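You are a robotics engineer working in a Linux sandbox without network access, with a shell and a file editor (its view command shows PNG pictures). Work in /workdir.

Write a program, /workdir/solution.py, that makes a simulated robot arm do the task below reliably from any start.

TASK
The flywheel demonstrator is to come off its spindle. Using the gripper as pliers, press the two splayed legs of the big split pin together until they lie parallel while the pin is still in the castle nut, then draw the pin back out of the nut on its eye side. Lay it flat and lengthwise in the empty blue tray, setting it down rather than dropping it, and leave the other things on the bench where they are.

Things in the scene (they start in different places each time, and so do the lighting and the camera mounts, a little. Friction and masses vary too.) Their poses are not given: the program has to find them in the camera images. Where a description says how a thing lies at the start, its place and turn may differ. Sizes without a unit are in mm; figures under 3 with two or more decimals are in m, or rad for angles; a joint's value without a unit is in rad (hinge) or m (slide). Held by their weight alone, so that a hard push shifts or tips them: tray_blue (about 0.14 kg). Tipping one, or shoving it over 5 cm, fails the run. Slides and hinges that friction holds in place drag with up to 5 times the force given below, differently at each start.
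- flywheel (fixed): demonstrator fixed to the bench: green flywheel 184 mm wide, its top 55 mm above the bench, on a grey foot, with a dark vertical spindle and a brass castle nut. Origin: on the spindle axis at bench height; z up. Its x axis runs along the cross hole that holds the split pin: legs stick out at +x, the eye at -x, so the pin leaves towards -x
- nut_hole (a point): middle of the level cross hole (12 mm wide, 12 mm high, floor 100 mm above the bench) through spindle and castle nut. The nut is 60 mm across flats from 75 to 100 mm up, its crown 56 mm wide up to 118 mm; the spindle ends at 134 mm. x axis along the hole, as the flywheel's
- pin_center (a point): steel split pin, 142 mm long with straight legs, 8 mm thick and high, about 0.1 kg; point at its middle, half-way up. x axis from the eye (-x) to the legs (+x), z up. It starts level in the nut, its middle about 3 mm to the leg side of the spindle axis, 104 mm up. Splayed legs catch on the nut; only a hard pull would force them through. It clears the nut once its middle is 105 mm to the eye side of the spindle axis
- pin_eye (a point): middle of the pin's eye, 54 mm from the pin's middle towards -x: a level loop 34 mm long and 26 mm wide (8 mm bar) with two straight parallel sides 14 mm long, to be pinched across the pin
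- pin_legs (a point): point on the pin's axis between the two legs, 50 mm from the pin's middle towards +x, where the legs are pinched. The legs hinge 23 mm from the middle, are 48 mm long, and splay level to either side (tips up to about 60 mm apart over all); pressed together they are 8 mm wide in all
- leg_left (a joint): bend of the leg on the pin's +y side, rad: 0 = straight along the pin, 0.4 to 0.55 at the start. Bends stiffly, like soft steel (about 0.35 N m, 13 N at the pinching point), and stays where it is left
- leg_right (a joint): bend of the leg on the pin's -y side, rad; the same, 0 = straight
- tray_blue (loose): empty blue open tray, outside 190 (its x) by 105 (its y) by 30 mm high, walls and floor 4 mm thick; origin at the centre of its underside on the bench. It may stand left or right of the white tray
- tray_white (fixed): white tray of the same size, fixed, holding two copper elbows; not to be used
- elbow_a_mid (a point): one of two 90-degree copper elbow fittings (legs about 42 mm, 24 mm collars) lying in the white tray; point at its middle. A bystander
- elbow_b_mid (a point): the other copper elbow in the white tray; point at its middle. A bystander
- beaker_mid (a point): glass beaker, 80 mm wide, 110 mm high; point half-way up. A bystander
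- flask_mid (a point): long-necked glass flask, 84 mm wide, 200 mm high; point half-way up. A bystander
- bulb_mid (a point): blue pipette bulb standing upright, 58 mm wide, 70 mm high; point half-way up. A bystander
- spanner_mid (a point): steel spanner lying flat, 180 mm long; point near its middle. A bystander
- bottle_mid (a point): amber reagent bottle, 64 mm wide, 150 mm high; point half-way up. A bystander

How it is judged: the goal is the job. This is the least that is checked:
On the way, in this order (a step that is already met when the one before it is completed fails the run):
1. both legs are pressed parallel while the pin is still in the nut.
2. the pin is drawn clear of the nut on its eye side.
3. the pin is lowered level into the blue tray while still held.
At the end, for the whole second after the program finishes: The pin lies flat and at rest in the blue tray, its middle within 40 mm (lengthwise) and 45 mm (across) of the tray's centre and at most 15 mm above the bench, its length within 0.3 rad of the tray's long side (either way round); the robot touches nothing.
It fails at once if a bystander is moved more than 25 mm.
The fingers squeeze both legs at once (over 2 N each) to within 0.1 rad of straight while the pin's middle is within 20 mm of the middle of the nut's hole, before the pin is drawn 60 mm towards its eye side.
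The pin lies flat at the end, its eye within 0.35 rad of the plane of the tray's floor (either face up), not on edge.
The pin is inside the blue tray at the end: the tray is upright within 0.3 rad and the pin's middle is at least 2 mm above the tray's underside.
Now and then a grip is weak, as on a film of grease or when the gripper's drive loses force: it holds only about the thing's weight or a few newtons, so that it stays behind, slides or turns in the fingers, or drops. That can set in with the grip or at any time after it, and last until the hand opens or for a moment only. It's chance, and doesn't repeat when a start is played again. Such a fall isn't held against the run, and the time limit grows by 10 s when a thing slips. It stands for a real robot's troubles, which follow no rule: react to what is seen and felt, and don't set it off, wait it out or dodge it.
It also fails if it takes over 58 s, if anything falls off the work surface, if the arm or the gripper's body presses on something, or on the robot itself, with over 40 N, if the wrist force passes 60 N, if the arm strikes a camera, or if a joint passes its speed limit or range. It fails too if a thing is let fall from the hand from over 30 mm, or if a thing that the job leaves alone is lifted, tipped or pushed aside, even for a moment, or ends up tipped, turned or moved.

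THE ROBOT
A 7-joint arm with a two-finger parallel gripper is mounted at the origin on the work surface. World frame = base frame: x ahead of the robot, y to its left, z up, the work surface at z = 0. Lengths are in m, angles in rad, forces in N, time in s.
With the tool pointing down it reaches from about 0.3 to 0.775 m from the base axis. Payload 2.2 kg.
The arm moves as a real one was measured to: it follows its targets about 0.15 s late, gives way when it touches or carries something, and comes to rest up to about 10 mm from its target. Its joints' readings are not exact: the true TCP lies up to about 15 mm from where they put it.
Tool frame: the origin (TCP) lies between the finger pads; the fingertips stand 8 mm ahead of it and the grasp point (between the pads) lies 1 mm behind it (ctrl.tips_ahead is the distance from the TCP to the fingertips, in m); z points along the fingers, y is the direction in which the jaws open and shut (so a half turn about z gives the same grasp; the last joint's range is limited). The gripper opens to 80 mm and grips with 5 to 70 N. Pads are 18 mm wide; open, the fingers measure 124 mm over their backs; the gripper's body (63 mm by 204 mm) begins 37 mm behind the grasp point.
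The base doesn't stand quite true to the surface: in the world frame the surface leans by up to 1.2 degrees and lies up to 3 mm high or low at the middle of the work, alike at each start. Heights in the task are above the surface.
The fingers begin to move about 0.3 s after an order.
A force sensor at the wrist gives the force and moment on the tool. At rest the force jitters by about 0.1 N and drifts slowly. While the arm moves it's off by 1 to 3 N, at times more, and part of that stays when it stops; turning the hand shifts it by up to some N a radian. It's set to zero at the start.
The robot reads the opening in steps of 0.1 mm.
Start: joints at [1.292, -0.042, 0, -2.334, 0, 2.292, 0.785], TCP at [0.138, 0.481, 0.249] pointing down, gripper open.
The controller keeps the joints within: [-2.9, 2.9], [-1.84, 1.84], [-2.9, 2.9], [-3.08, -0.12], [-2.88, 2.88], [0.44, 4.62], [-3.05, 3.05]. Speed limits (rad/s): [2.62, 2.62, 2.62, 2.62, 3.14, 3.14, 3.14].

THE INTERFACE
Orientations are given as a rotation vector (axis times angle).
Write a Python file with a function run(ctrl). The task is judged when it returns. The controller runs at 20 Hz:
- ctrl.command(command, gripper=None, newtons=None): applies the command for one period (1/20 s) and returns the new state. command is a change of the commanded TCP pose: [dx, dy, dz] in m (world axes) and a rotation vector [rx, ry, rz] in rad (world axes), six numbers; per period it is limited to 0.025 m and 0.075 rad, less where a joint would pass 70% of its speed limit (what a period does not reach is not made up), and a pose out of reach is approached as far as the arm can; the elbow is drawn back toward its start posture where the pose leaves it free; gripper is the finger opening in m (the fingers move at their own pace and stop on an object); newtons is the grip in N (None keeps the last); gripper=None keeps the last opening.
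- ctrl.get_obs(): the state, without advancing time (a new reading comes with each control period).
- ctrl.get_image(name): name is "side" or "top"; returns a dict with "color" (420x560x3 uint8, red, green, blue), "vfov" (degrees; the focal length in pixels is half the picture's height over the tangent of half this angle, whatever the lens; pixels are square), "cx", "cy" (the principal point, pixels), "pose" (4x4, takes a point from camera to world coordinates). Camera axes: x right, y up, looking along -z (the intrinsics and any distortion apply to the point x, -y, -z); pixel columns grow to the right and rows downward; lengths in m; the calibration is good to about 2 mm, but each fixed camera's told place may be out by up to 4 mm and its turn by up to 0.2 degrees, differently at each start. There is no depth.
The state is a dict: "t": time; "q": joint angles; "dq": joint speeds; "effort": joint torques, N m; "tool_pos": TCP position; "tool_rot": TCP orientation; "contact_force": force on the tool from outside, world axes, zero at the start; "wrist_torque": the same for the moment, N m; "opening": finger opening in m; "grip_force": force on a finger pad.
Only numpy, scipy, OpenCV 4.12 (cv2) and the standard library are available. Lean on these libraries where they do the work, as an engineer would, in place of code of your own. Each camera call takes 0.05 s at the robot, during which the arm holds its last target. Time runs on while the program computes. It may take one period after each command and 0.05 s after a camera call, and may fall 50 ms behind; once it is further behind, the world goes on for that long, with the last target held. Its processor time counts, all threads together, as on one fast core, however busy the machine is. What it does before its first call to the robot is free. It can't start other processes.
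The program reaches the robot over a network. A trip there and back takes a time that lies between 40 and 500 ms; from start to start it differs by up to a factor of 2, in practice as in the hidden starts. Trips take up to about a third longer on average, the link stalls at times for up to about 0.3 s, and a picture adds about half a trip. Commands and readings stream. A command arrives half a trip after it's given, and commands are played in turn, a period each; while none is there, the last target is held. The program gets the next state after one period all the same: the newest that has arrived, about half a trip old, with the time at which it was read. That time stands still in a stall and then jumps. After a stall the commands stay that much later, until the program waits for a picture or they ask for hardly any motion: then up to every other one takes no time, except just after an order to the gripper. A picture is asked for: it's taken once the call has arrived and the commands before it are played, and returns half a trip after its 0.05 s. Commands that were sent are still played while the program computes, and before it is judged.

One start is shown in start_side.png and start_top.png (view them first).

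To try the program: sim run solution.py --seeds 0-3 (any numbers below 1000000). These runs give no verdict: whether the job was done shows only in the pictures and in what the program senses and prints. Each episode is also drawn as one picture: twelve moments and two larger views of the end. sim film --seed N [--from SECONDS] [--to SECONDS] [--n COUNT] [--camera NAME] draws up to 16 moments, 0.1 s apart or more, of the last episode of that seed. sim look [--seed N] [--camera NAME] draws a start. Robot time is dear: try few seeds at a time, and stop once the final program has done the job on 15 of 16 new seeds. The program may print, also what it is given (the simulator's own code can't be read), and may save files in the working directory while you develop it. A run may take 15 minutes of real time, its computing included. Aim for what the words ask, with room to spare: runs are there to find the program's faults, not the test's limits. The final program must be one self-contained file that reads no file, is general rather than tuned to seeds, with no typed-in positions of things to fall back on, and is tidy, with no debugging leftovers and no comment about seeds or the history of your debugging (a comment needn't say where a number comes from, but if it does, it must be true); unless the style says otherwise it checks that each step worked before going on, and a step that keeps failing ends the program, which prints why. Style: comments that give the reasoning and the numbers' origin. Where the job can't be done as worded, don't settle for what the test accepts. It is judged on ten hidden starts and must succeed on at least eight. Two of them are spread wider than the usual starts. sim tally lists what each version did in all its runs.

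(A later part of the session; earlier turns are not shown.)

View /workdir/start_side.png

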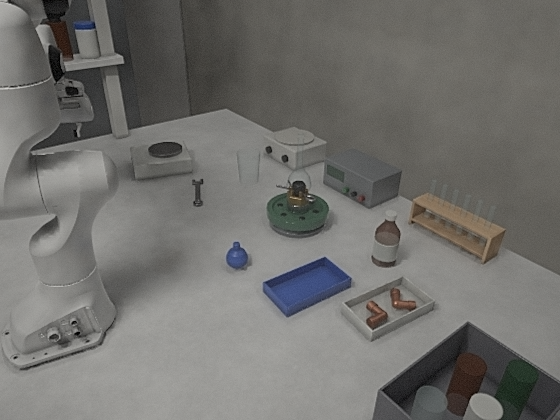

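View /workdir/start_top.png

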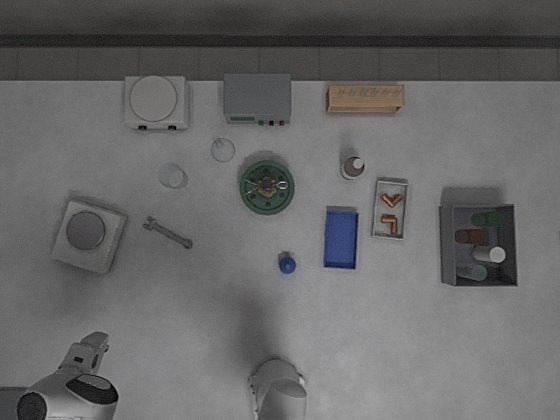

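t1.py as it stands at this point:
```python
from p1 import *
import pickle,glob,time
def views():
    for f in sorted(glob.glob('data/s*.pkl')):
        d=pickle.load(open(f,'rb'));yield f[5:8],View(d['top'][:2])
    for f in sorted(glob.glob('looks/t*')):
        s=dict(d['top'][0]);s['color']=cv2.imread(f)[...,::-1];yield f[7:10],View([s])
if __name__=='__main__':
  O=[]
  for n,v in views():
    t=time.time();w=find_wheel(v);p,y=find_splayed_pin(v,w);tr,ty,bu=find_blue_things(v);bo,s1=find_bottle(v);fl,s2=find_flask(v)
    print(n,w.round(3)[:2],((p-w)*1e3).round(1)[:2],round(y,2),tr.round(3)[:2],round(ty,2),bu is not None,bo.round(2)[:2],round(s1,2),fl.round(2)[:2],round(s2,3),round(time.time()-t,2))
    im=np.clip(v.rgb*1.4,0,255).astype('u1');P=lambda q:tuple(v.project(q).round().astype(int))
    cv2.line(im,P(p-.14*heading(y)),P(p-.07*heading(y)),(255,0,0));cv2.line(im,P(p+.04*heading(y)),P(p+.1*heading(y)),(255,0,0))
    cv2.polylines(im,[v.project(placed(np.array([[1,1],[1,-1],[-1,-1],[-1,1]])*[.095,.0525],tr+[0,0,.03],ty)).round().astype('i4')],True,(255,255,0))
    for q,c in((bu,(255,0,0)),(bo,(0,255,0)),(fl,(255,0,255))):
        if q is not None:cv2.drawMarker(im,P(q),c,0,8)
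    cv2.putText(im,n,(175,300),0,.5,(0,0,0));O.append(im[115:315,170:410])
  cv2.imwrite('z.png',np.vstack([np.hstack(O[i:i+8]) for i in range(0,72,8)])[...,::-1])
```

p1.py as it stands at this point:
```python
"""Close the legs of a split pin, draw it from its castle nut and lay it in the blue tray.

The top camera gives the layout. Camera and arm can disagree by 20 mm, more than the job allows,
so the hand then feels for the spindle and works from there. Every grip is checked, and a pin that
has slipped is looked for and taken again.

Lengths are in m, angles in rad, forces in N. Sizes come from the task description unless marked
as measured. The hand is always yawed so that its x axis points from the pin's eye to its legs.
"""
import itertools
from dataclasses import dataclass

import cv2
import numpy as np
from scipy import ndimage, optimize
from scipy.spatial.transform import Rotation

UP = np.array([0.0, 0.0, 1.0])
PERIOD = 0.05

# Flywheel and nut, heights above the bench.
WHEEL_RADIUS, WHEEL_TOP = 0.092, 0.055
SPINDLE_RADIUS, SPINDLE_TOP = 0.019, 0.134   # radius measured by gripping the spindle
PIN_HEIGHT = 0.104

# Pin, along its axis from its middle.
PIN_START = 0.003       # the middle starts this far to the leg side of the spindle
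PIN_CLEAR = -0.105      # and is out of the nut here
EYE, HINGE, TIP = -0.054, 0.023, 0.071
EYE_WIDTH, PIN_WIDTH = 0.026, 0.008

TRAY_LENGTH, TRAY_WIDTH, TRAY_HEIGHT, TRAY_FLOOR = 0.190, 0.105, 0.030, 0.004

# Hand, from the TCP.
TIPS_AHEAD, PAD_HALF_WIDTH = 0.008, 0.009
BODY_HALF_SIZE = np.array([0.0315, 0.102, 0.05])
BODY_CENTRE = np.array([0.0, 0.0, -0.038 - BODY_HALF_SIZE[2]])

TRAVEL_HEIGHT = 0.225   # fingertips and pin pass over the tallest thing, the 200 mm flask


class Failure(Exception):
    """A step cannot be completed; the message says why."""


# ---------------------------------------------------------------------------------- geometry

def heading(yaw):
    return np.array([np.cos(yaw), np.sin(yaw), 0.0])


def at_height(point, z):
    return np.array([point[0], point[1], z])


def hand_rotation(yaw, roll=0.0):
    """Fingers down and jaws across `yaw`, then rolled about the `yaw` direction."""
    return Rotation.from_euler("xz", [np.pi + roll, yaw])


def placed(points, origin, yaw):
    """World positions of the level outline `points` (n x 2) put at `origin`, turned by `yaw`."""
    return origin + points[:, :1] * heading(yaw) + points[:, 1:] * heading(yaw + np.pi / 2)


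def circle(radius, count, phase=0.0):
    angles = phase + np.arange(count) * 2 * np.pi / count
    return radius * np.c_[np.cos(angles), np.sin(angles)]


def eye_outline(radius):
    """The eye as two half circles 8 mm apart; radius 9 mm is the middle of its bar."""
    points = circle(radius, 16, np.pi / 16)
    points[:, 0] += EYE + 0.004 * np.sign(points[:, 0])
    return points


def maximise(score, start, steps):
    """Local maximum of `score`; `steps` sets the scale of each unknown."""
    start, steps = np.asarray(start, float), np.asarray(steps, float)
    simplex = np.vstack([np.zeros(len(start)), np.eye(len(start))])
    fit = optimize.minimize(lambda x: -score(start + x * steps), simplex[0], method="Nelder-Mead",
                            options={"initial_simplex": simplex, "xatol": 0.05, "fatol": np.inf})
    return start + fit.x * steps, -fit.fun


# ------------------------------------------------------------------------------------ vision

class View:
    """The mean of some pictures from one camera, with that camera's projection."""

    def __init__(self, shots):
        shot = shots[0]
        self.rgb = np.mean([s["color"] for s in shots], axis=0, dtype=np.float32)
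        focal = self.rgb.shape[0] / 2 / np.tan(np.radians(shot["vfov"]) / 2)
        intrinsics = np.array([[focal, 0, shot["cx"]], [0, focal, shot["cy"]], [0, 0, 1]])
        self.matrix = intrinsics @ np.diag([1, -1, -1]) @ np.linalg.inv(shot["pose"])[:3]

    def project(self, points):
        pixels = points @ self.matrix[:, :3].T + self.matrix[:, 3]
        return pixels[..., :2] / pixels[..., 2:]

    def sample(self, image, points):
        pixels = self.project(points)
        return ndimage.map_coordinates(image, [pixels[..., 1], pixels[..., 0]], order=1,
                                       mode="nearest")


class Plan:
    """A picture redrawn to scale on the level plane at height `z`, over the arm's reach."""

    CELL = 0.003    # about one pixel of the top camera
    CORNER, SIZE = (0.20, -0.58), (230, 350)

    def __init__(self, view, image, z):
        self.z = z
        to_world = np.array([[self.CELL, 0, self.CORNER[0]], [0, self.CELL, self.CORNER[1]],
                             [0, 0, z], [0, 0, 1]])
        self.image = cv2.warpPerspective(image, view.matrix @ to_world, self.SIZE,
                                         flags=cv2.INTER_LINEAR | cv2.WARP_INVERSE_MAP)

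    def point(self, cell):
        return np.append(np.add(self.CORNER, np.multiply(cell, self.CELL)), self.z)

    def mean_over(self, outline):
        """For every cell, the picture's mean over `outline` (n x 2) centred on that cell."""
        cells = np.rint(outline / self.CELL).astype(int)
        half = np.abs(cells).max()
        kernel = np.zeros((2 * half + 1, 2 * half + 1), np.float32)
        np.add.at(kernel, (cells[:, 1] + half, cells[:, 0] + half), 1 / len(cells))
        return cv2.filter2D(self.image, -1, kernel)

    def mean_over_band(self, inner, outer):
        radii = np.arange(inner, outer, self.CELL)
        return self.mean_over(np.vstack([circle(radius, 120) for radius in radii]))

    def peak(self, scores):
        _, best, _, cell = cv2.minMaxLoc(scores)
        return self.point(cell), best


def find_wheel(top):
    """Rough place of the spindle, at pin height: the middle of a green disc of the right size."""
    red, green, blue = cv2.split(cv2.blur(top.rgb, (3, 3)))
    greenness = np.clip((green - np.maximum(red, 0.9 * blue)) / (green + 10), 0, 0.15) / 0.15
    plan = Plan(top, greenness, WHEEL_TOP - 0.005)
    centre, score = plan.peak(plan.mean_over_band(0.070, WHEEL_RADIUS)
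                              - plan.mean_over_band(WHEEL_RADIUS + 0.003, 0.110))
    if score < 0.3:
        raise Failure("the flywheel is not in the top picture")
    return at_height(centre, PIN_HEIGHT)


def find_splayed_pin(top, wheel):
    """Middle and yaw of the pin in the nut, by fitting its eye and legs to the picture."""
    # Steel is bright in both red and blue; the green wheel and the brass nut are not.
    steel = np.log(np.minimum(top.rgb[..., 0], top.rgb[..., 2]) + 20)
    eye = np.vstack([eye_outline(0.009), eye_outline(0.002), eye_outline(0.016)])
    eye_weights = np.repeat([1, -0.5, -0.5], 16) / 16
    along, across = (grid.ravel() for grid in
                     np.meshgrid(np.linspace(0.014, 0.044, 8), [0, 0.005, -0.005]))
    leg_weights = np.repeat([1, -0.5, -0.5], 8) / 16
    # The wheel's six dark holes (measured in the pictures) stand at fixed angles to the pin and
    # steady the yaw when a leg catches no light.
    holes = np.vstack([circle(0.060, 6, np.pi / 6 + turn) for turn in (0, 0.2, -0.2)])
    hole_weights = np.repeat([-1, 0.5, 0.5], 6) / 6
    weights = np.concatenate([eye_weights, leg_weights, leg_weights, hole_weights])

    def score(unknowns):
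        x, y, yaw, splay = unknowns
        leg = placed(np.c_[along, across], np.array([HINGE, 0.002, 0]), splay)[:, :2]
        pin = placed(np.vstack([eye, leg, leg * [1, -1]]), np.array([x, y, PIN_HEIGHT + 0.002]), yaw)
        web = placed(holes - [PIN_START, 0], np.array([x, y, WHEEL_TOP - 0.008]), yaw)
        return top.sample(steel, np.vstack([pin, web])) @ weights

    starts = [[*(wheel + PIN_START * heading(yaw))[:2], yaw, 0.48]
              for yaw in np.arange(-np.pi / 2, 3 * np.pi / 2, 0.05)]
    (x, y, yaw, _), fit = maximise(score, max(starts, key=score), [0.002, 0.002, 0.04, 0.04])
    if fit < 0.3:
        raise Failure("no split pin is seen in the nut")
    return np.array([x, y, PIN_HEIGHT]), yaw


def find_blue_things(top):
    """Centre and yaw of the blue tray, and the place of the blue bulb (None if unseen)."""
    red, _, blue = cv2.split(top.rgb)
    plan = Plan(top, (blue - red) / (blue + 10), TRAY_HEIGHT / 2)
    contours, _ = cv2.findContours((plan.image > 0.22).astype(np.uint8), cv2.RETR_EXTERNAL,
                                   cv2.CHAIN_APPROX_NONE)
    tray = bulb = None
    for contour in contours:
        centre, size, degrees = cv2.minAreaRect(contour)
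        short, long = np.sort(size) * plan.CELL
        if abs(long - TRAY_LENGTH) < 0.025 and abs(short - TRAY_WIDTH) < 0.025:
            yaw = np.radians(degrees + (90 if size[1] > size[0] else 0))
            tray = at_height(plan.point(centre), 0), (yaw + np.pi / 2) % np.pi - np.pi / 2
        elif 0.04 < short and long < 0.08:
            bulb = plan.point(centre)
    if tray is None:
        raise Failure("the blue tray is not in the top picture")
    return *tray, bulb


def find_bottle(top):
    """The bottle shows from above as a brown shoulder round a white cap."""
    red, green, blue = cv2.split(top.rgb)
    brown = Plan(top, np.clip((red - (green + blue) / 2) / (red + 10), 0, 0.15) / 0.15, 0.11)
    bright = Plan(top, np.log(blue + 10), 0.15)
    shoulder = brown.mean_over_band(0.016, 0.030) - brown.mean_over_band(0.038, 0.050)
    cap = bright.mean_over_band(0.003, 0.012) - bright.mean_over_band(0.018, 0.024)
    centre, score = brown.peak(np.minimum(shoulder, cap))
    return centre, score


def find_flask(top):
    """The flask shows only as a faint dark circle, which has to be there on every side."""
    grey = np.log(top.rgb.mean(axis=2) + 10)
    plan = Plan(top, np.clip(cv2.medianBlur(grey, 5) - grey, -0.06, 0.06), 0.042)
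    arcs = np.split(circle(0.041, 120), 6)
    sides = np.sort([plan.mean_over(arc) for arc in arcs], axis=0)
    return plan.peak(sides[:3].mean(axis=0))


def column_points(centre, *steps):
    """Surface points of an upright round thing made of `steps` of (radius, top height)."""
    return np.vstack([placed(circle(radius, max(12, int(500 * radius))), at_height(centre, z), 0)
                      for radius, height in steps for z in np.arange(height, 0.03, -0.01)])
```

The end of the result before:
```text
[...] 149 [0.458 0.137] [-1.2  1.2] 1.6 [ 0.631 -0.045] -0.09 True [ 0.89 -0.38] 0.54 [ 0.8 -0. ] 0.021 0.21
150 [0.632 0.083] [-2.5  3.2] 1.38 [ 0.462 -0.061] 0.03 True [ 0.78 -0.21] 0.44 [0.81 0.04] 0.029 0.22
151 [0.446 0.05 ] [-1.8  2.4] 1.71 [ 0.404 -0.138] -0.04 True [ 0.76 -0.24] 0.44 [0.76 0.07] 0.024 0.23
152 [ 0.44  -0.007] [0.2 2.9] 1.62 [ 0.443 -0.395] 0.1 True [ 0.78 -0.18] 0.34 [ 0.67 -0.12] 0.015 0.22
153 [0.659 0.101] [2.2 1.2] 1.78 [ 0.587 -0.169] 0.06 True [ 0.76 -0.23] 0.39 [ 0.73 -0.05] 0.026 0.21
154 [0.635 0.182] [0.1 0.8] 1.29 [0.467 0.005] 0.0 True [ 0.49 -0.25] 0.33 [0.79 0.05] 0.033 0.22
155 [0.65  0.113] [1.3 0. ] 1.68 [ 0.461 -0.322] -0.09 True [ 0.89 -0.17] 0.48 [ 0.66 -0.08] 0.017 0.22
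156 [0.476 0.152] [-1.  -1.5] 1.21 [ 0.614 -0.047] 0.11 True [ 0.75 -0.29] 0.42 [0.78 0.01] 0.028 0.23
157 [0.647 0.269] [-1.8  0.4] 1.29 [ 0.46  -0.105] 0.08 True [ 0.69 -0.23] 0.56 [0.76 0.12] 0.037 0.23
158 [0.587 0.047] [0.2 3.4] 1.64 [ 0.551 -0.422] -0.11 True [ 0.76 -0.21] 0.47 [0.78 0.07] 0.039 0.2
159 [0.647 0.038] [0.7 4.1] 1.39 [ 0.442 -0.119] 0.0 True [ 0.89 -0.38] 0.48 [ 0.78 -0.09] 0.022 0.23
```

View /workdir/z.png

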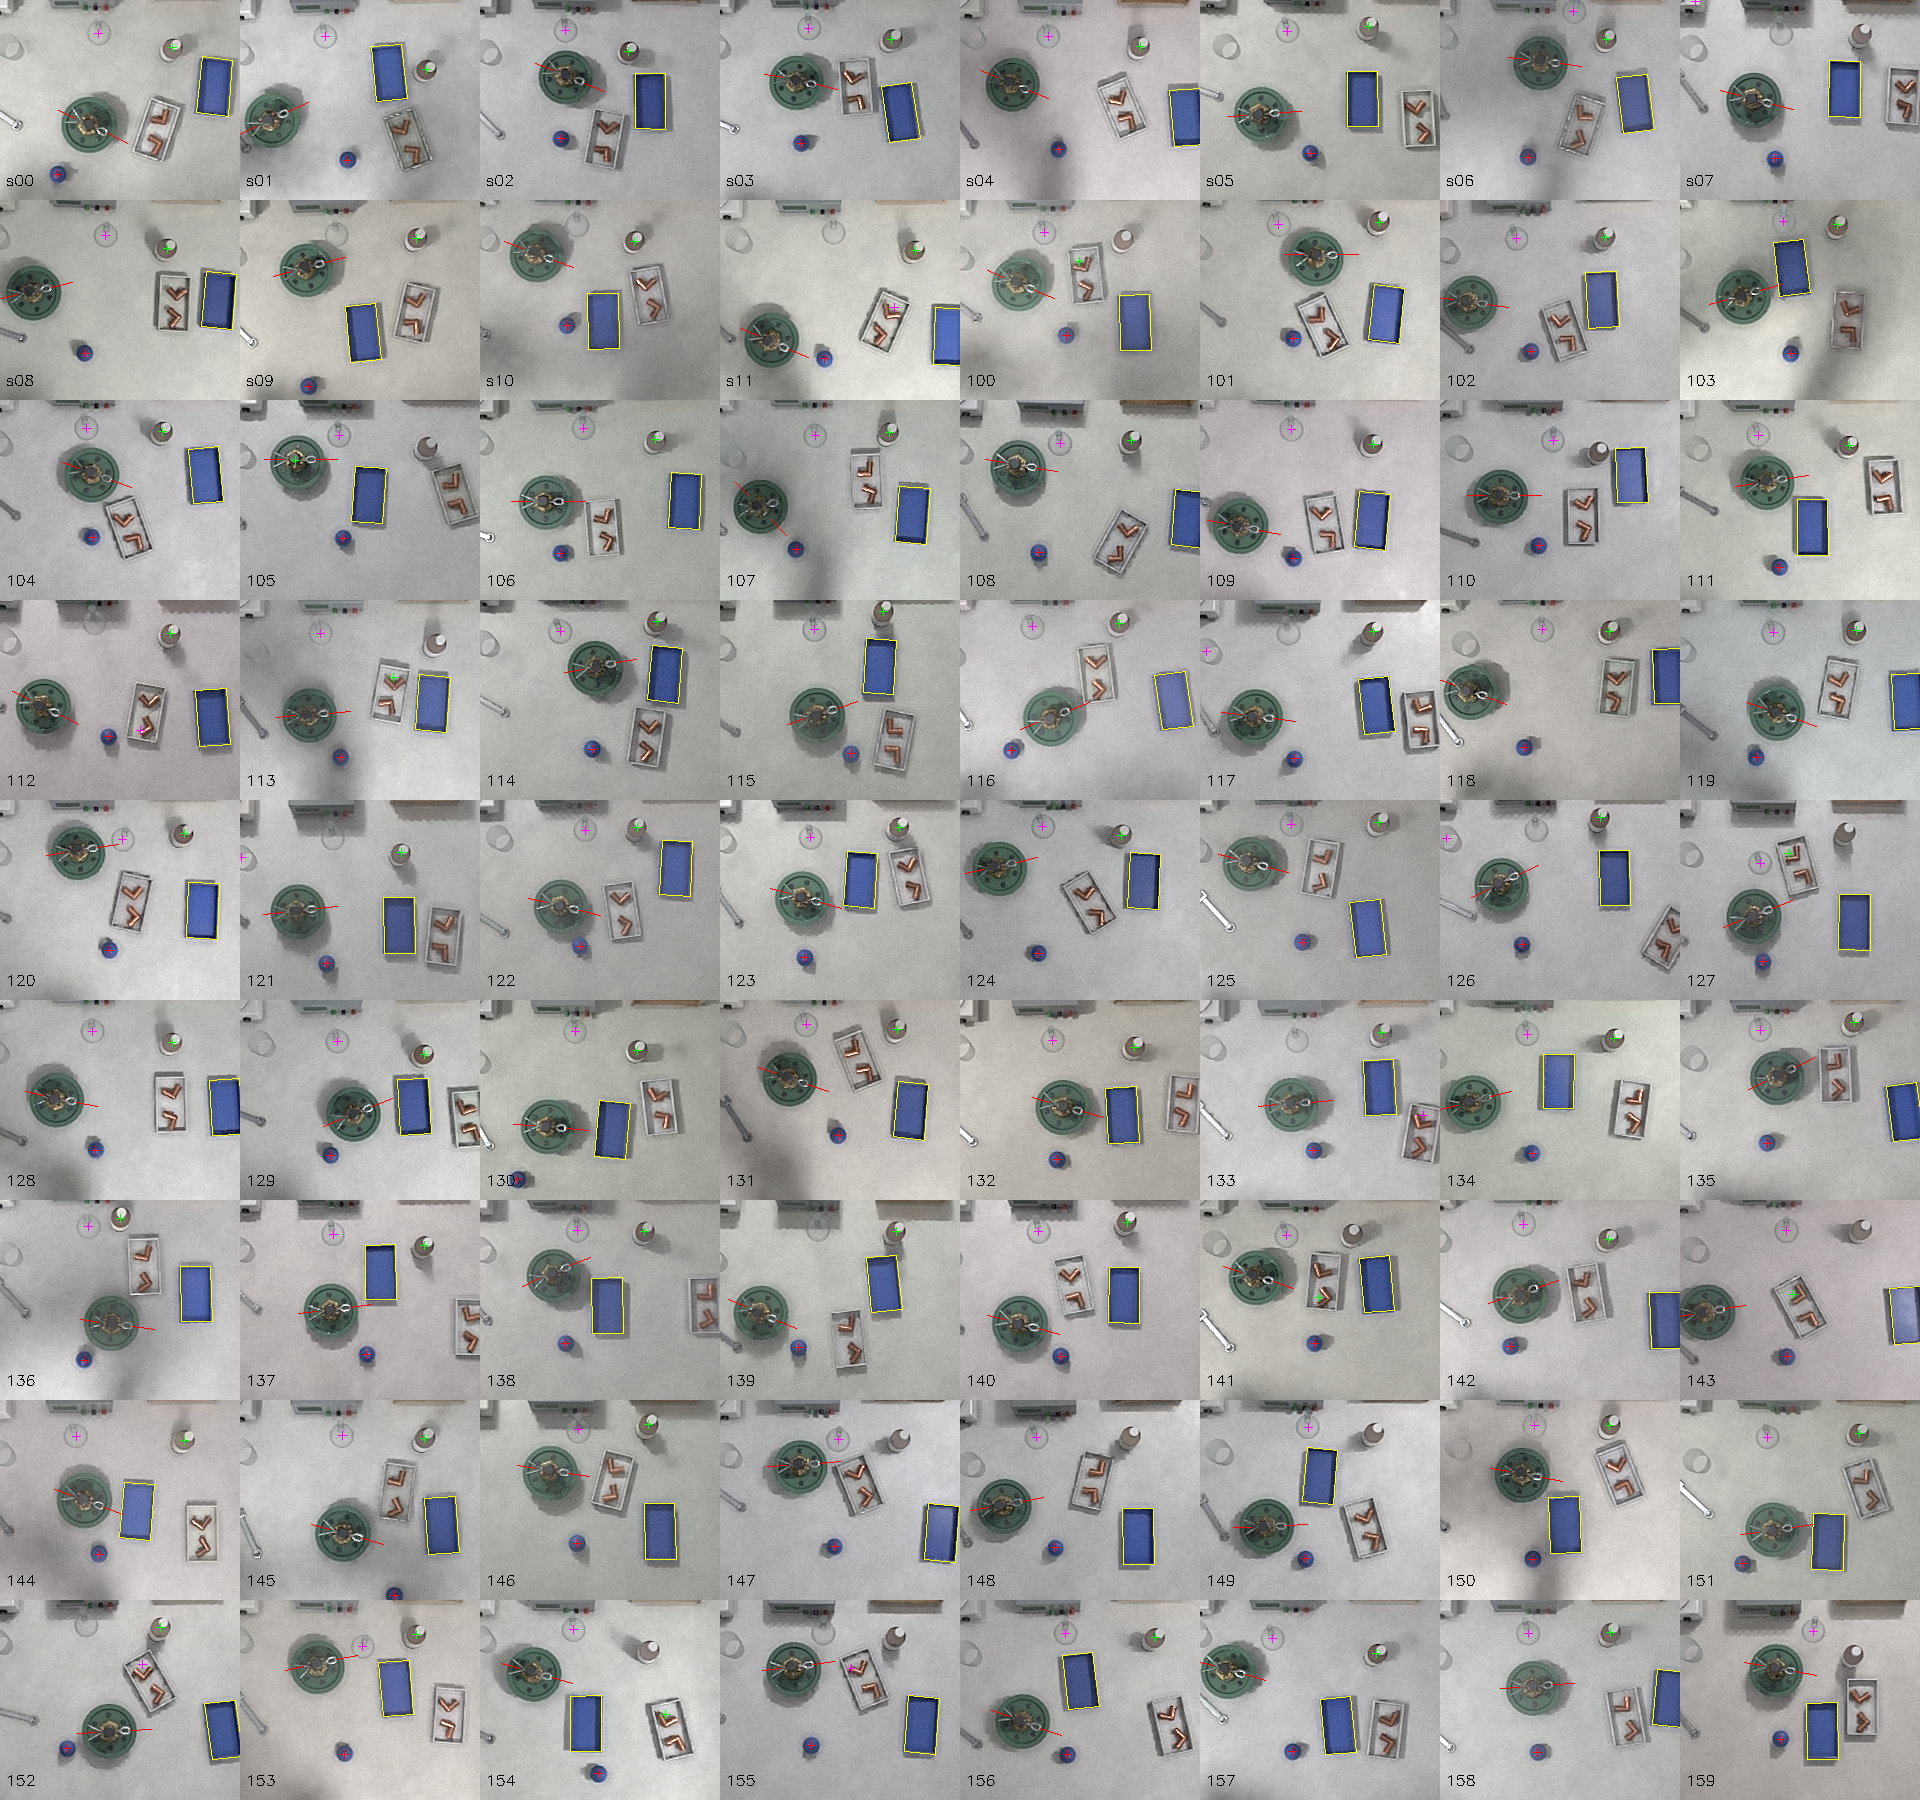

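```bash
cd /workdir; python3 - <<'E'
from t1 import *
V=dict(views());O=[]
def crop(v,p,h=22):
    x,y=v.project(np.array(p)).astype(int);c=v.rgb[y-h:y+h,x-h:x+h];return cv2.resize(np.clip(c*200/np.median(v.rgb[150:300,150:400]),0,255).astype('u1'),(300,300),interpolation=cv2.INTER_CUBIC)
for n,p in [('s07',(.78,.05)),('s09',(.78,.02)),('s10',(.78,.03)),('s11',(.78,.02)),('112',(.8,.06)),('155',(.8,.02))]:O.append(crop(V[n],[*p,.04]))
for n,p in [('s07',(.76,-.22)),('100',(.75,-.2)),('105',(.72,-.26)),('113',(.74,-.28)),('127',(.77,-.2)),('154',(.72,-.22))]:O.append(crop(V[n],[*p,.1]))
for n in ('107','s06','122','124','140','136'):O.append(crop(V[n],find_wheel(V[n]),32))
cv2.imwrite('z.png',np.vstack([np.hstack(O[i:i+6]) for i in (0,6,12)])[...,::-1])
for n in('s00','s01','s02','s03','s04','s05','s08'):
    v=V[n];c,_=find_flask(v);g=np.log(v.rgb+10)
    print([int(100*np.median(v.sample(g[...,0],placed(circle(r/1e3,40),c,0)))) for r in range(26,56,2)])
    c,_=find_bottle(v);print([np.median(v.sample(v.rgb[...,k],placed(circle(.022,40),c,0))).round() for k in range(3)])
E
```

View /workdir/z.png

```text
[494, 494, 493, 491, 489, 485, 483, 482, 489, 496, 497, 496, 497, 496, 496]
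[np.float32(97.0), np.float32(89.0), np.float32(85.0)]
[502, 501, 499, 496, 493, 488, 483, 488, 496, 503, 505, 504, 504, 504, 503]
[np.float32(81.0), np.float32(69.0), np.float32(63.0)]
[486, 485, 485, 483, 481, 477, 472, 473, 480, 488, 491, 491, 490, 490, 490]
[np.float32(68.0), np.float32(59.0), np.float32(55.0)]
[486, 486, 485, 483, 479, 474, 471, 471, 478, 487, 491, 491, 490, 489, 489]
[np.float32(80.0), np.float32(73.0), np.float32(70.0)]
[487, 488, 487, 483, 480, 476, 473, 477, 482, 488, 493, 492, 492, 492, 492]
[np.float32(91.0), np.float32(81.0), np.float32(78.0)]
[493, 493, 492, 490, 487, 481, 478, 481, 490, 497, 499, 499, 498, 498, 498]
[np.float32(94.0), np.float32(86.0), np.float32(82.0)]
[487, 487, 486, 484, 479, 474, 472, 472, 480, 489, 492, 492, 491, 491, 491]
[np.float32(83.0), np.float32(73.0), np.float32(69.0)]
```

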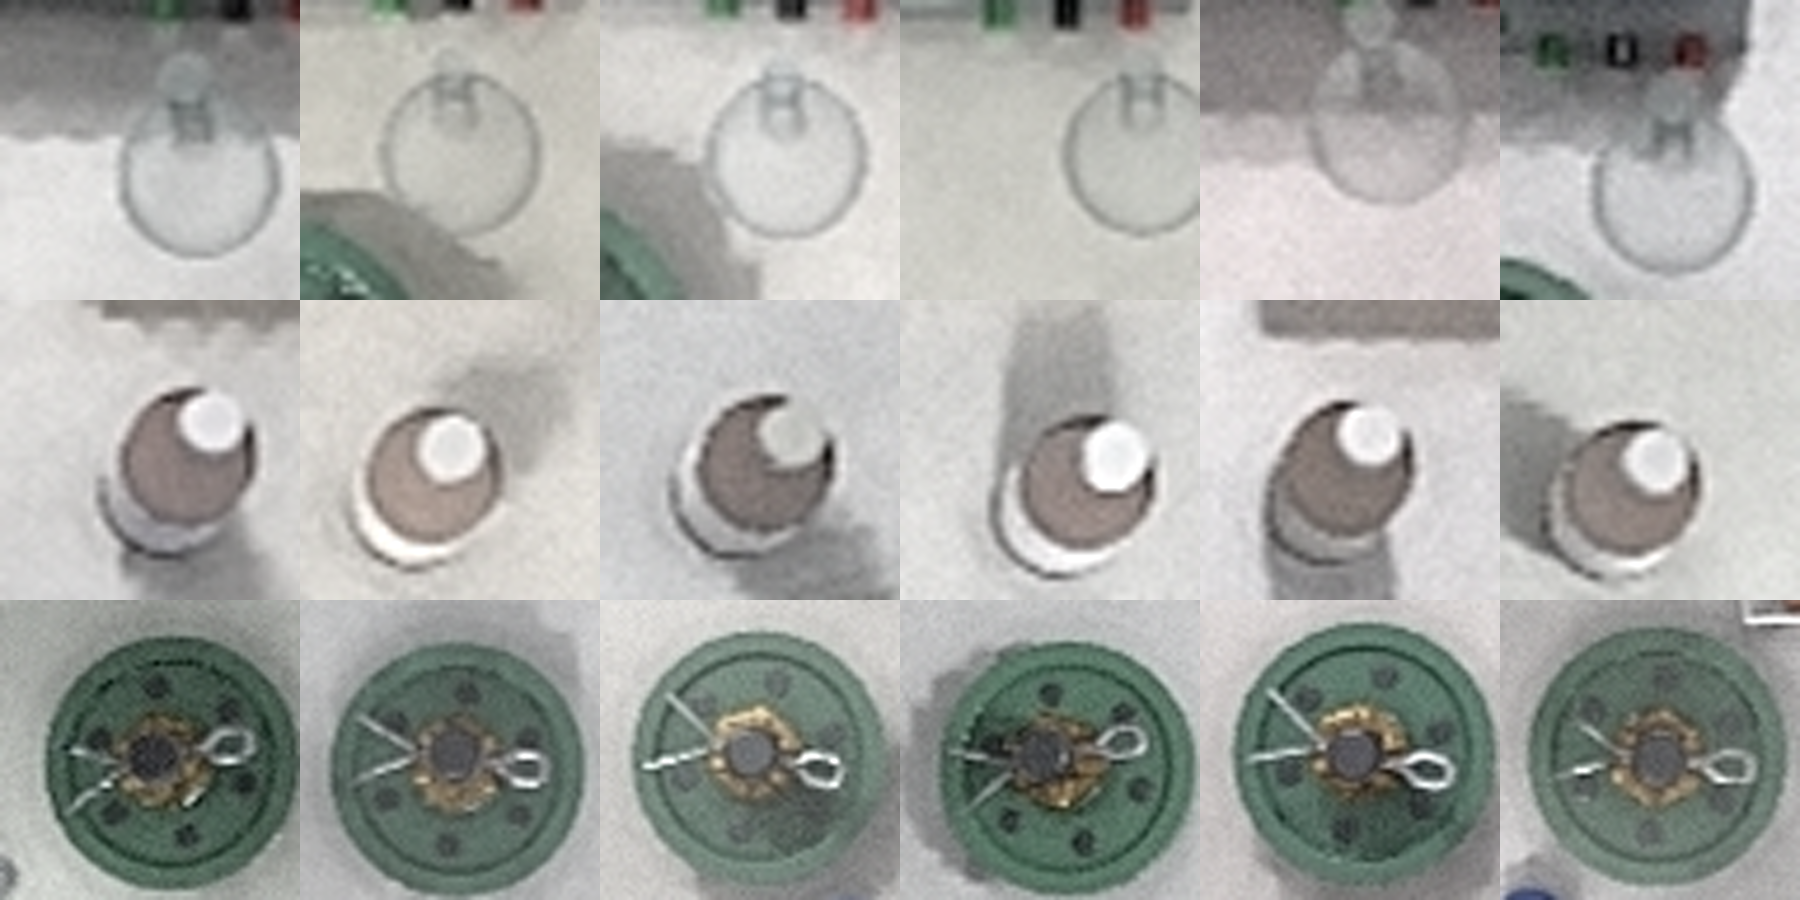

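```bash
cd /workdir; python3 - <<'E'
s=open('p1.py').read()
a=s.index('def find_bottle');b=s.index('def column_points')
s=s[:a]+'''def find_bottle(top):
    """The bottle shows from above as a dull brown disc; copper, brass and wood are more vivid."""
    balanced = cv2.blur(top.rgb, (3, 3)) / np.median(top.rgb[::4, ::4], axis=(0, 1))
    redness = 1 - balanced[..., 2] / (balanced[..., 0] + 0.01)
    brown = (redness > 0.07) & (redness < 0.35) & (balanced[..., 1] < 1.1 * balanced[..., 0])
    plan = Plan(top, brown.astype(np.float32), 0.10)
    vivid = Plan(top, (redness > 0.35).astype(np.float32), 0.10)
    return plan.peak(plan.mean_over_band(0.009, 0.030) - plan.mean_over_band(0.039, 0.050)
                     - 2 * vivid.mean_over_band(0.009, 0.040))


def find_flask(top):
    """The flask shows only as a thin circle some 10 % darker than what lies either side of it."""
    plan = Plan(top, np.log(cv2.GaussianBlur(top.rgb[..., 0], (0, 0), 0.6) + 10), 0.042)
    votes = []
    for direction in circle(1.0, 32):
        inside, rim, outside = (plan.shifted(radius * direction) for radius in (0.030, 0.039, 0.046))
        dip = np.minimum(inside, outside) - rim
        votes.append(np.clip(dip / 0.05, -0.5, 1) * (outside - rim < 0.35))
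    return plan.peak(np.mean(votes, axis=0))


'''+s[b:]
s=s.replace('''    def mean_over(self, outline):''','''    def shifted(self, offset):
        """For every cell, the picture at `offset` from that cell."""
        return cv2.warpAffine(self.image, np.c_[np.eye(2), -offset / self.CELL], self.SIZE,
                              borderMode=cv2.BORDER_REPLICATE)

    def mean_over(self, outline):''')
s=s.replace('''    starts = [[*(wheel + PIN_START * heading(yaw))[:2], yaw, 0.48]
              for yaw in np.arange(-np.pi / 2, 3 * np.pi / 2, 0.05)]
    (x, y, yaw, _), fit = maximise(score, max(starts, key=score), [0.002, 0.002, 0.04, 0.04])
''','''    # The holes repeat every sixth of a turn, so each sixth gets a fit of its own.
    fits = []
    for sixth in np.split(np.linspace(-np.pi / 2, 3 * np.pi / 2, 120, endpoint=False), 6):
        starts = [[*(wheel + PIN_START * heading(yaw))[:2], yaw, 0.48] for yaw in sixth]
        fits.append(maximise(score, max(starts, key=score), [0.003, 0.003, 0.04, 0.04]))
    (x, y, yaw, _), fit = max(fits, key=lambda result: result[1])
''')
open('p1.py','w').write(s)
E
python3 t1.py | cut -d']' -f1,2,3,4,5,6 | awk '{print}' 
```

View /workdir/z.png

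```text
s00 [0.47  0.038] [-0.2  4.3] 1.12 [ 0.595 -0.385] -0.12 True [0.46 0.04] 0.68 [0.78 0.01] 0.857 0.23
s01 [0.485 0.242] [-4.6  3.3] 1.99 [ 0.64  -0.154] 0.07 True [ 0.47 -0.58] 0.83 [0.77 0.06] 0.922 0.17
s02 [0.626 0.05 ] [1.1 5. ] 1.19 [ 0.552 -0.239] 0.0 True [ 0.7  -0.15] 0.74 [0.79 0.06] 0.89 0.18
s03 [0.599 0.083] [-1.   2.8] 1.35 [ 0.494 -0.266] 0.12 True [ 0.72 -0.23] 0.77 [0.78 0.04] 0.829 0.19
s04 [0.602 0.182] [0.2 4.2] 1.19 [ 0.5   -0.412] 0.06 True [0.6  0.18] 0.69 [0.77 0.07] 0.882 0.19
s05 [0.476 0.158] [0.1 2.9] 1.66 [ 0.537 -0.185] 0.02 True [0.48 0.16] 0.68 [0.76 0.08] 0.778 0.2
s06 [ 0.677 -0.001] [-3.3  5.3] 1.46 [ 0.545 -0.323] 0.12 True [ 0.74 -0.21] 0.81 [ 0.86 -0.11] 0.776 0.18
s07 [0.542 0.113] [-0.5  2.4] 1.34 [ 0.59  -0.191] 0.0 True [0.54 0.11] 0.69 [0.77 0.03] 0.648 0.22
s08 [0.563 0.218] [-2.3  2.2] 1.82 [ 0.555 -0.413] -0.08 True [ 0.71 -0.21] 0.76 [ 0.77 -0.02] 0.798 0.18
s09 [0.659 0.119] [-1.3  5.4] 1.81 [ 0.444 -0.066] 0.07 True [ 0.74 -0.25] 0.71 [0.78 0.02] 0.558 0.15
s10 [0.671 0.149] [0.6 3.4] 1.24 [ 0.454 -0.083] 0.05 True [0.67 0.15] 0.69 [0.78 0.01] 0.591 0.15
s11 [0.413 0.188] [-0.5  0.5] 1.16 [ 0.42  -0.415] -0.06 True [ 0.7  -0.28] 0.81 [ 0.78 -0.02] 0.884 0.16
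100 [0.602 0.164] [-0.5  5.1] 1.18 [ 0.468 -0.23 ] 0.0 True [ 0.49 -0.58] 0.89 [0.78 0.08] 0.876 0.15
101 [ 0.689 -0.031] [1.6 0.9] 1.56 [ 0.498 -0.271] -0.14 True [ 0.8  -0.24] 0.75 [0.81 0.1 ] 0.792 0.2
102 [0.539 0.26 ] [0.4 3.3] 1.43 [ 0.547 -0.189] 0.03 True [ 0.49 -0.58] 0.83 [0.76 0.1 ] 0.851 0.19
103 [0.56  0.149] [-3.8  5.3] 1.84 [ 0.66  -0.016] 0.11 True [ 0.5  -0.58] 0.94 [0.82 0.01] 0.488 0.19
104 [0.632 0.053] [-1.2 -1.1] 1.21 [ 0.632 -0.34 ] 0.06 True [ 0.48 -0.58] 0.85 [0.8  0.07] 0.85 0.19
105 [0.674 0.167] [1.8 5. ] 1.55 [ 0.566 -0.074] -0.08 True [ 0.71 -0.26] 0.72 [0.77 0.03] 0.885 0.18
106 [0.539 0.14 ] [-1.6  5.7] 1.56 [ 0.542 -0.336] -0.07 True [0.54 0.14] 0.69 [0.8  0.01] 0.904 0.2
107 [0.527 0.227] [-3.5  0.6] 1.77 [ 0.494 -0.292] -0.1 True [ 0.49 -0.58] 0.84 [0.77 0.04] 0.83 0.21
108 [0.659 0.167] [0.6 0.8] 1.4 [ 0.481 -0.414] -0.12 True [ 0.73 -0.21] 0.68 [0.74 0.02] 0.798 0.19
109 [0.461 0.227] [-2.2 -2.2] 1.38 [ 0.476 -0.222] -0.1 True [ 0.47 -0.58] 0.86 [0.79 0.05] 0.869 0.2
110 [0.557 0.158] [1.3 1.3] 1.57 [ 0.632 -0.291] 0.02 True [0.56 0.16] 0.74 [ 0.75 -0.02] 0.777 0.19
111 [0.605 0.068] [-2.4  0.6] 1.72 [ 0.455 -0.086] 0.0 True [ 0.48 -0.58] 0.87 [0.77 0.1 ] 0.754 0.21
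112 [0.527 0.215] [0.5 2.7] 1.11 [ 0.486 -0.36 ] 0.05 True [ 0.48 -0.58] 0.85 [ 0.45 -0.1 ] 0.284 0.19
113 [0.497 0.128] [-2.1  1.9] 1.65 [ 0.534 -0.293] -0.09 True [ 0.89 -0.2 ] 0.7 [0.78 0.09] 0.882 0.2
114 [ 0.653 -0.028] [-2.8  2.5] 1.75 [ 0.635 -0.27 ] -0.12 True [ 0.79 -0.23] 0.82 [0.78 0.09] 0.786 0.2
115 [0.494 0.035] [-0.8 -0.7] 1.88 [ 0.664 -0.183] -0.08 True [ 0.83 -0.18] 0.79 [0.79 0.04] 0.833 0.19
116 [0.485 0.056] [0.8 2.3] 1.9 [ 0.543 -0.365] 0.11 True [ 0.79 -0.17] 0.73 [0.8  0.12] 0.819 0.19
117 [0.491 0.176] [0.1 1.3] 1.44 [ 0.529 -0.238] 0.09 True [ 0.76 -0.21] 0.85 [0.78 0.06] 0.648 0.19
118 [0.575 0.257] [2.7 4. ] 1.21 [ 0.628 -0.42 ] 0.0 True [ 0.76 -0.21] 0.76 [0.79 0.01] 0.844 0.21
119 [0.503 0.035] [-1.2  1.8] 1.24 [ 0.541 -0.414] 0.02 True [ 0.76 -0.22] 0.81 [0.78 0.05] 0.811 0.2
120 [0.707 0.098] [-1.7  1.5] 1.72 [ 0.509 -0.326] -0.07 True [ 0.48 -0.58] 0.87 [ 0.76 -0.05] 0.827 0.2
121 [0.509 0.167] [-1.1  3.4] 1.67 [ 0.46  -0.176] 0.0 True [ 0.47 -0.58] 0.88 [0.76 0.05] 0.528 0.19
122 [0.524 0.089] [1.  5.1] 1.32 [ 0.657 -0.308] -0.07 True [ 0.46 -0.12] 0.76 [0.79 0.01] 0.788 0.2
123 [0.551 0.086] [1.9 0.9] 1.28 [ 0.618 -0.115] -0.08 True [ 0.48 -0.58] 0.89 [0.76 0.06] 0.756 0.21
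124 [0.656 0.23 ] [-4.1  3.3] 1.79 [ 0.612 -0.266] -0.07 True [ 0.75 -0.18] 0.82 [0.8  0.08] 0.909 0.2
125 [0.671 0.194] [-1.8  1.3] 1.3 [ 0.45  -0.207] 0.09 True [ 0.68 -0.05] 0.77 [0.81 0.05] 0.911 0.21
126 [0.599 0.155] [-2.5  0.1] 2.02 [ 0.623 -0.233] 0.0 True [ 0.5  -0.58] 0.86 [0.79 0.04] 0.771 0.2
127 [0.491 0.113] [-1.   0.5] 1.93 [ 0.471 -0.229] -0.03 True [ 0.46 -0.58] 0.88 [0.67 0.09] 0.826 0.19
128 [0.548 0.17 ] [-4.2  0.3] 1.48 [ 0.521 -0.407] 0.03 True [ 0.5  -0.58] 0.91 [0.79 0.05] 0.798 0.19
129 [ 0.5   -0.019] [-5.9  1.7] 1.95 [ 0.524 -0.23 ] 0.04 True [ 0.69 -0.25] 0.8 [0.75 0.03] 0.782 0.2
130 [0.458 0.131] [-1.4  5.7] 1.49 [ 0.446 -0.085] -0.1 True [ 0.7  -0.17] 0.68 [0.78 0.04] 0.878 0.22
131 [0.617 0.128] [-0.3  0.6] 1.23 [ 0.509 -0.286] -0.11 True [ 0.77 -0.23] 0.72 [0.81 0.07] 0.977 0.2
132 [0.521 0.014] [1.3 3.6] 1.29 [ 0.494 -0.188] 0.03 True [ 0.71 -0.22] 0.75 [0.75 0.05] 0.828 0.18
133 [0.53  0.053] [-0.6  5.5] 1.64 [ 0.589 -0.249] 0.02 True [ 0.89 -0.39] 0.75 [0.75 0.03] 0.749 0.19
134 [0.539 0.251] [-1.7 -0. ] 1.83 [ 0.612 -0.04 ] -0.02 True [ 0.48 -0.58] 0.82 [0.78 0.07] 0.784 0.2
135 [0.623 0.032] [-3.2  2.8] 2.01 [ 0.504 -0.402] 0.1 True [ 0.47 -0.58] 0.93 [0.79 0.09] 0.95 0.21
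136 [ 0.467 -0.013] [-1.7  1.1] 1.44 [ 0.566 -0.305] 0.0 True [ 0.5  -0.58] 0.8 [0.8  0.06] 0.751 0.19
137 [0.509 0.056] [0.5 2.9] 1.69 [ 0.644 -0.116] 0.0 True [ 0.72 -0.25] 0.75 [0.78 0.05] 0.783 0.23
138 [0.629 0.113] [-1.2  5.7] 1.97 [ 0.528 -0.068] 0.0 True [ 0.49 -0.58] 0.89 [0.79 0.03] 0.845 0.2
139 [0.503 0.224] [2.4 3.8] 1.16 [ 0.603 -0.196] 0.08 True [ 0.46 -0.58] 0.91 [0.79 0.03] 0.463 0.18
140 [0.467 0.158] [1.3 2.8] 1.31 [ 0.564 -0.196] -0.03 True [ 0.48 -0.58] 0.82 [0.78 0.1 ] 0.787 0.17
141 [0.623 0.173] [-0.1  4.2] 1.27 [ 0.601 -0.241] 0.06 True [ 0.76 -0.15] 0.64 [0.77 0.07] 0.864 0.18
142 [0.563 0.092] [0.4 3. ] 1.87 [ 0.476 -0.404] 0.0 True [ 0.6  -0.12] 0.76 [0.81 0.08] 0.855 0.19
143 [0.506 0.272] [-2.  -0.4] 1.73 [ 0.493 -0.41 ] 0.06 True [ 0.56 -0.04] 0.76 [0.78 0.  ] 0.757 0.19
144 [0.545 0.077] [-1.7  1. ] 1.22 [ 0.509 -0.103] -0.1 True [ 0.47 -0.58] 0.83 [0.77 0.11] 0.809 0.2
145 [0.434 0.014] [1.7 4.9] 1.3 [ 0.459 -0.321] 0.04 True [ 0.89 -0.18] 0.75 [0.77 0.02] 0.95 0.22
146 [0.638 0.125] [-0.9  2.9] 1.47 [ 0.44  -0.247] 0.0 True [ 0.47 -0.58] 0.87 [0.78 0.03] 0.383 0.17
147 [0.659 0.092] [-0.7  1.8] 1.63 [ 0.433 -0.388] -0.11 True [ 0.74 -0.24] 0.8 [ 0.76 -0.04] 0.757 0.17
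148 [0.527 0.212] [-1.   2.7] 1.74 [ 0.422 -0.241] 0.0 True [ 0.74 -0.2 ] 0.84 [0.76 0.1 ] 0.914 0.2
149 [0.458 0.137] [-0.9 -0.1] 1.6 [ 0.631 -0.045] -0.09 True [ 0.76 -0.22] 0.8 [ 0.8 -0. ] 0.849 0.24
150 [0.632 0.083] [-2.4  3.2] 1.38 [ 0.462 -0.061] 0.03 True [ 0.78 -0.21] 0.71 [0.81 0.04] 0.717 0.18
151 [0.446 0.05 ] [-1.8  2.5] 1.71 [ 0.404 -0.138] -0.04 True [ 0.46 -0.58] 0.95 [0.76 0.07] 0.787 0.18
152 [ 0.44  -0.007] [0.2 2.9] 1.62 [ 0.443 -0.395] 0.1 True [ 0.77 -0.17] 0.79 [0.81 0.07] 0.597 0.18
153 [0.659 0.101] [-3.8  0.2] 1.89 [ 0.587 -0.169] 0.06 True [ 0.46 -0.58] 0.82 [ 0.73 -0.05] 0.805 0.19
154 [0.635 0.182] [0.1 0.8] 1.29 [0.467 0.005] 0.0 True [ 0.46 -0.58] 0.9 [0.79 0.05] 0.991 0.2
155 [0.65  0.113] [1.2 0. ] 1.68 [ 0.461 -0.322] -0.09 True [ 0.45 -0.58] 0.91 [0.78 0.01] 0.635 0.2
156 [0.476 0.152] [-1.  -1.5] 1.21 [ 0.614 -0.047] 0.11 True [ 0.74 -0.29] 0.81 [0.78 0.01] 0.789 0.19
157 [0.647 0.269] [-1.9  0.5] 1.29 [ 0.46  -0.105] 0.08 True [ 0.69 -0.23] 0.8 [0.76 0.12] 0.815 0.2
158 [0.587 0.047] [0.1 3.3] 1.64 [ 0.551 -0.422] -0.11 True [ 0.76 -0.21] 0.81 [0.78 0.07] 0.926 0.21
159 [0.647 0.038] [0.8 4.4] 1.39 [ 0.442 -0.119] 0.0 True [ 0.69 -0.22] 0.64 [ 0.78 -0.09] 0.766 0.2
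```

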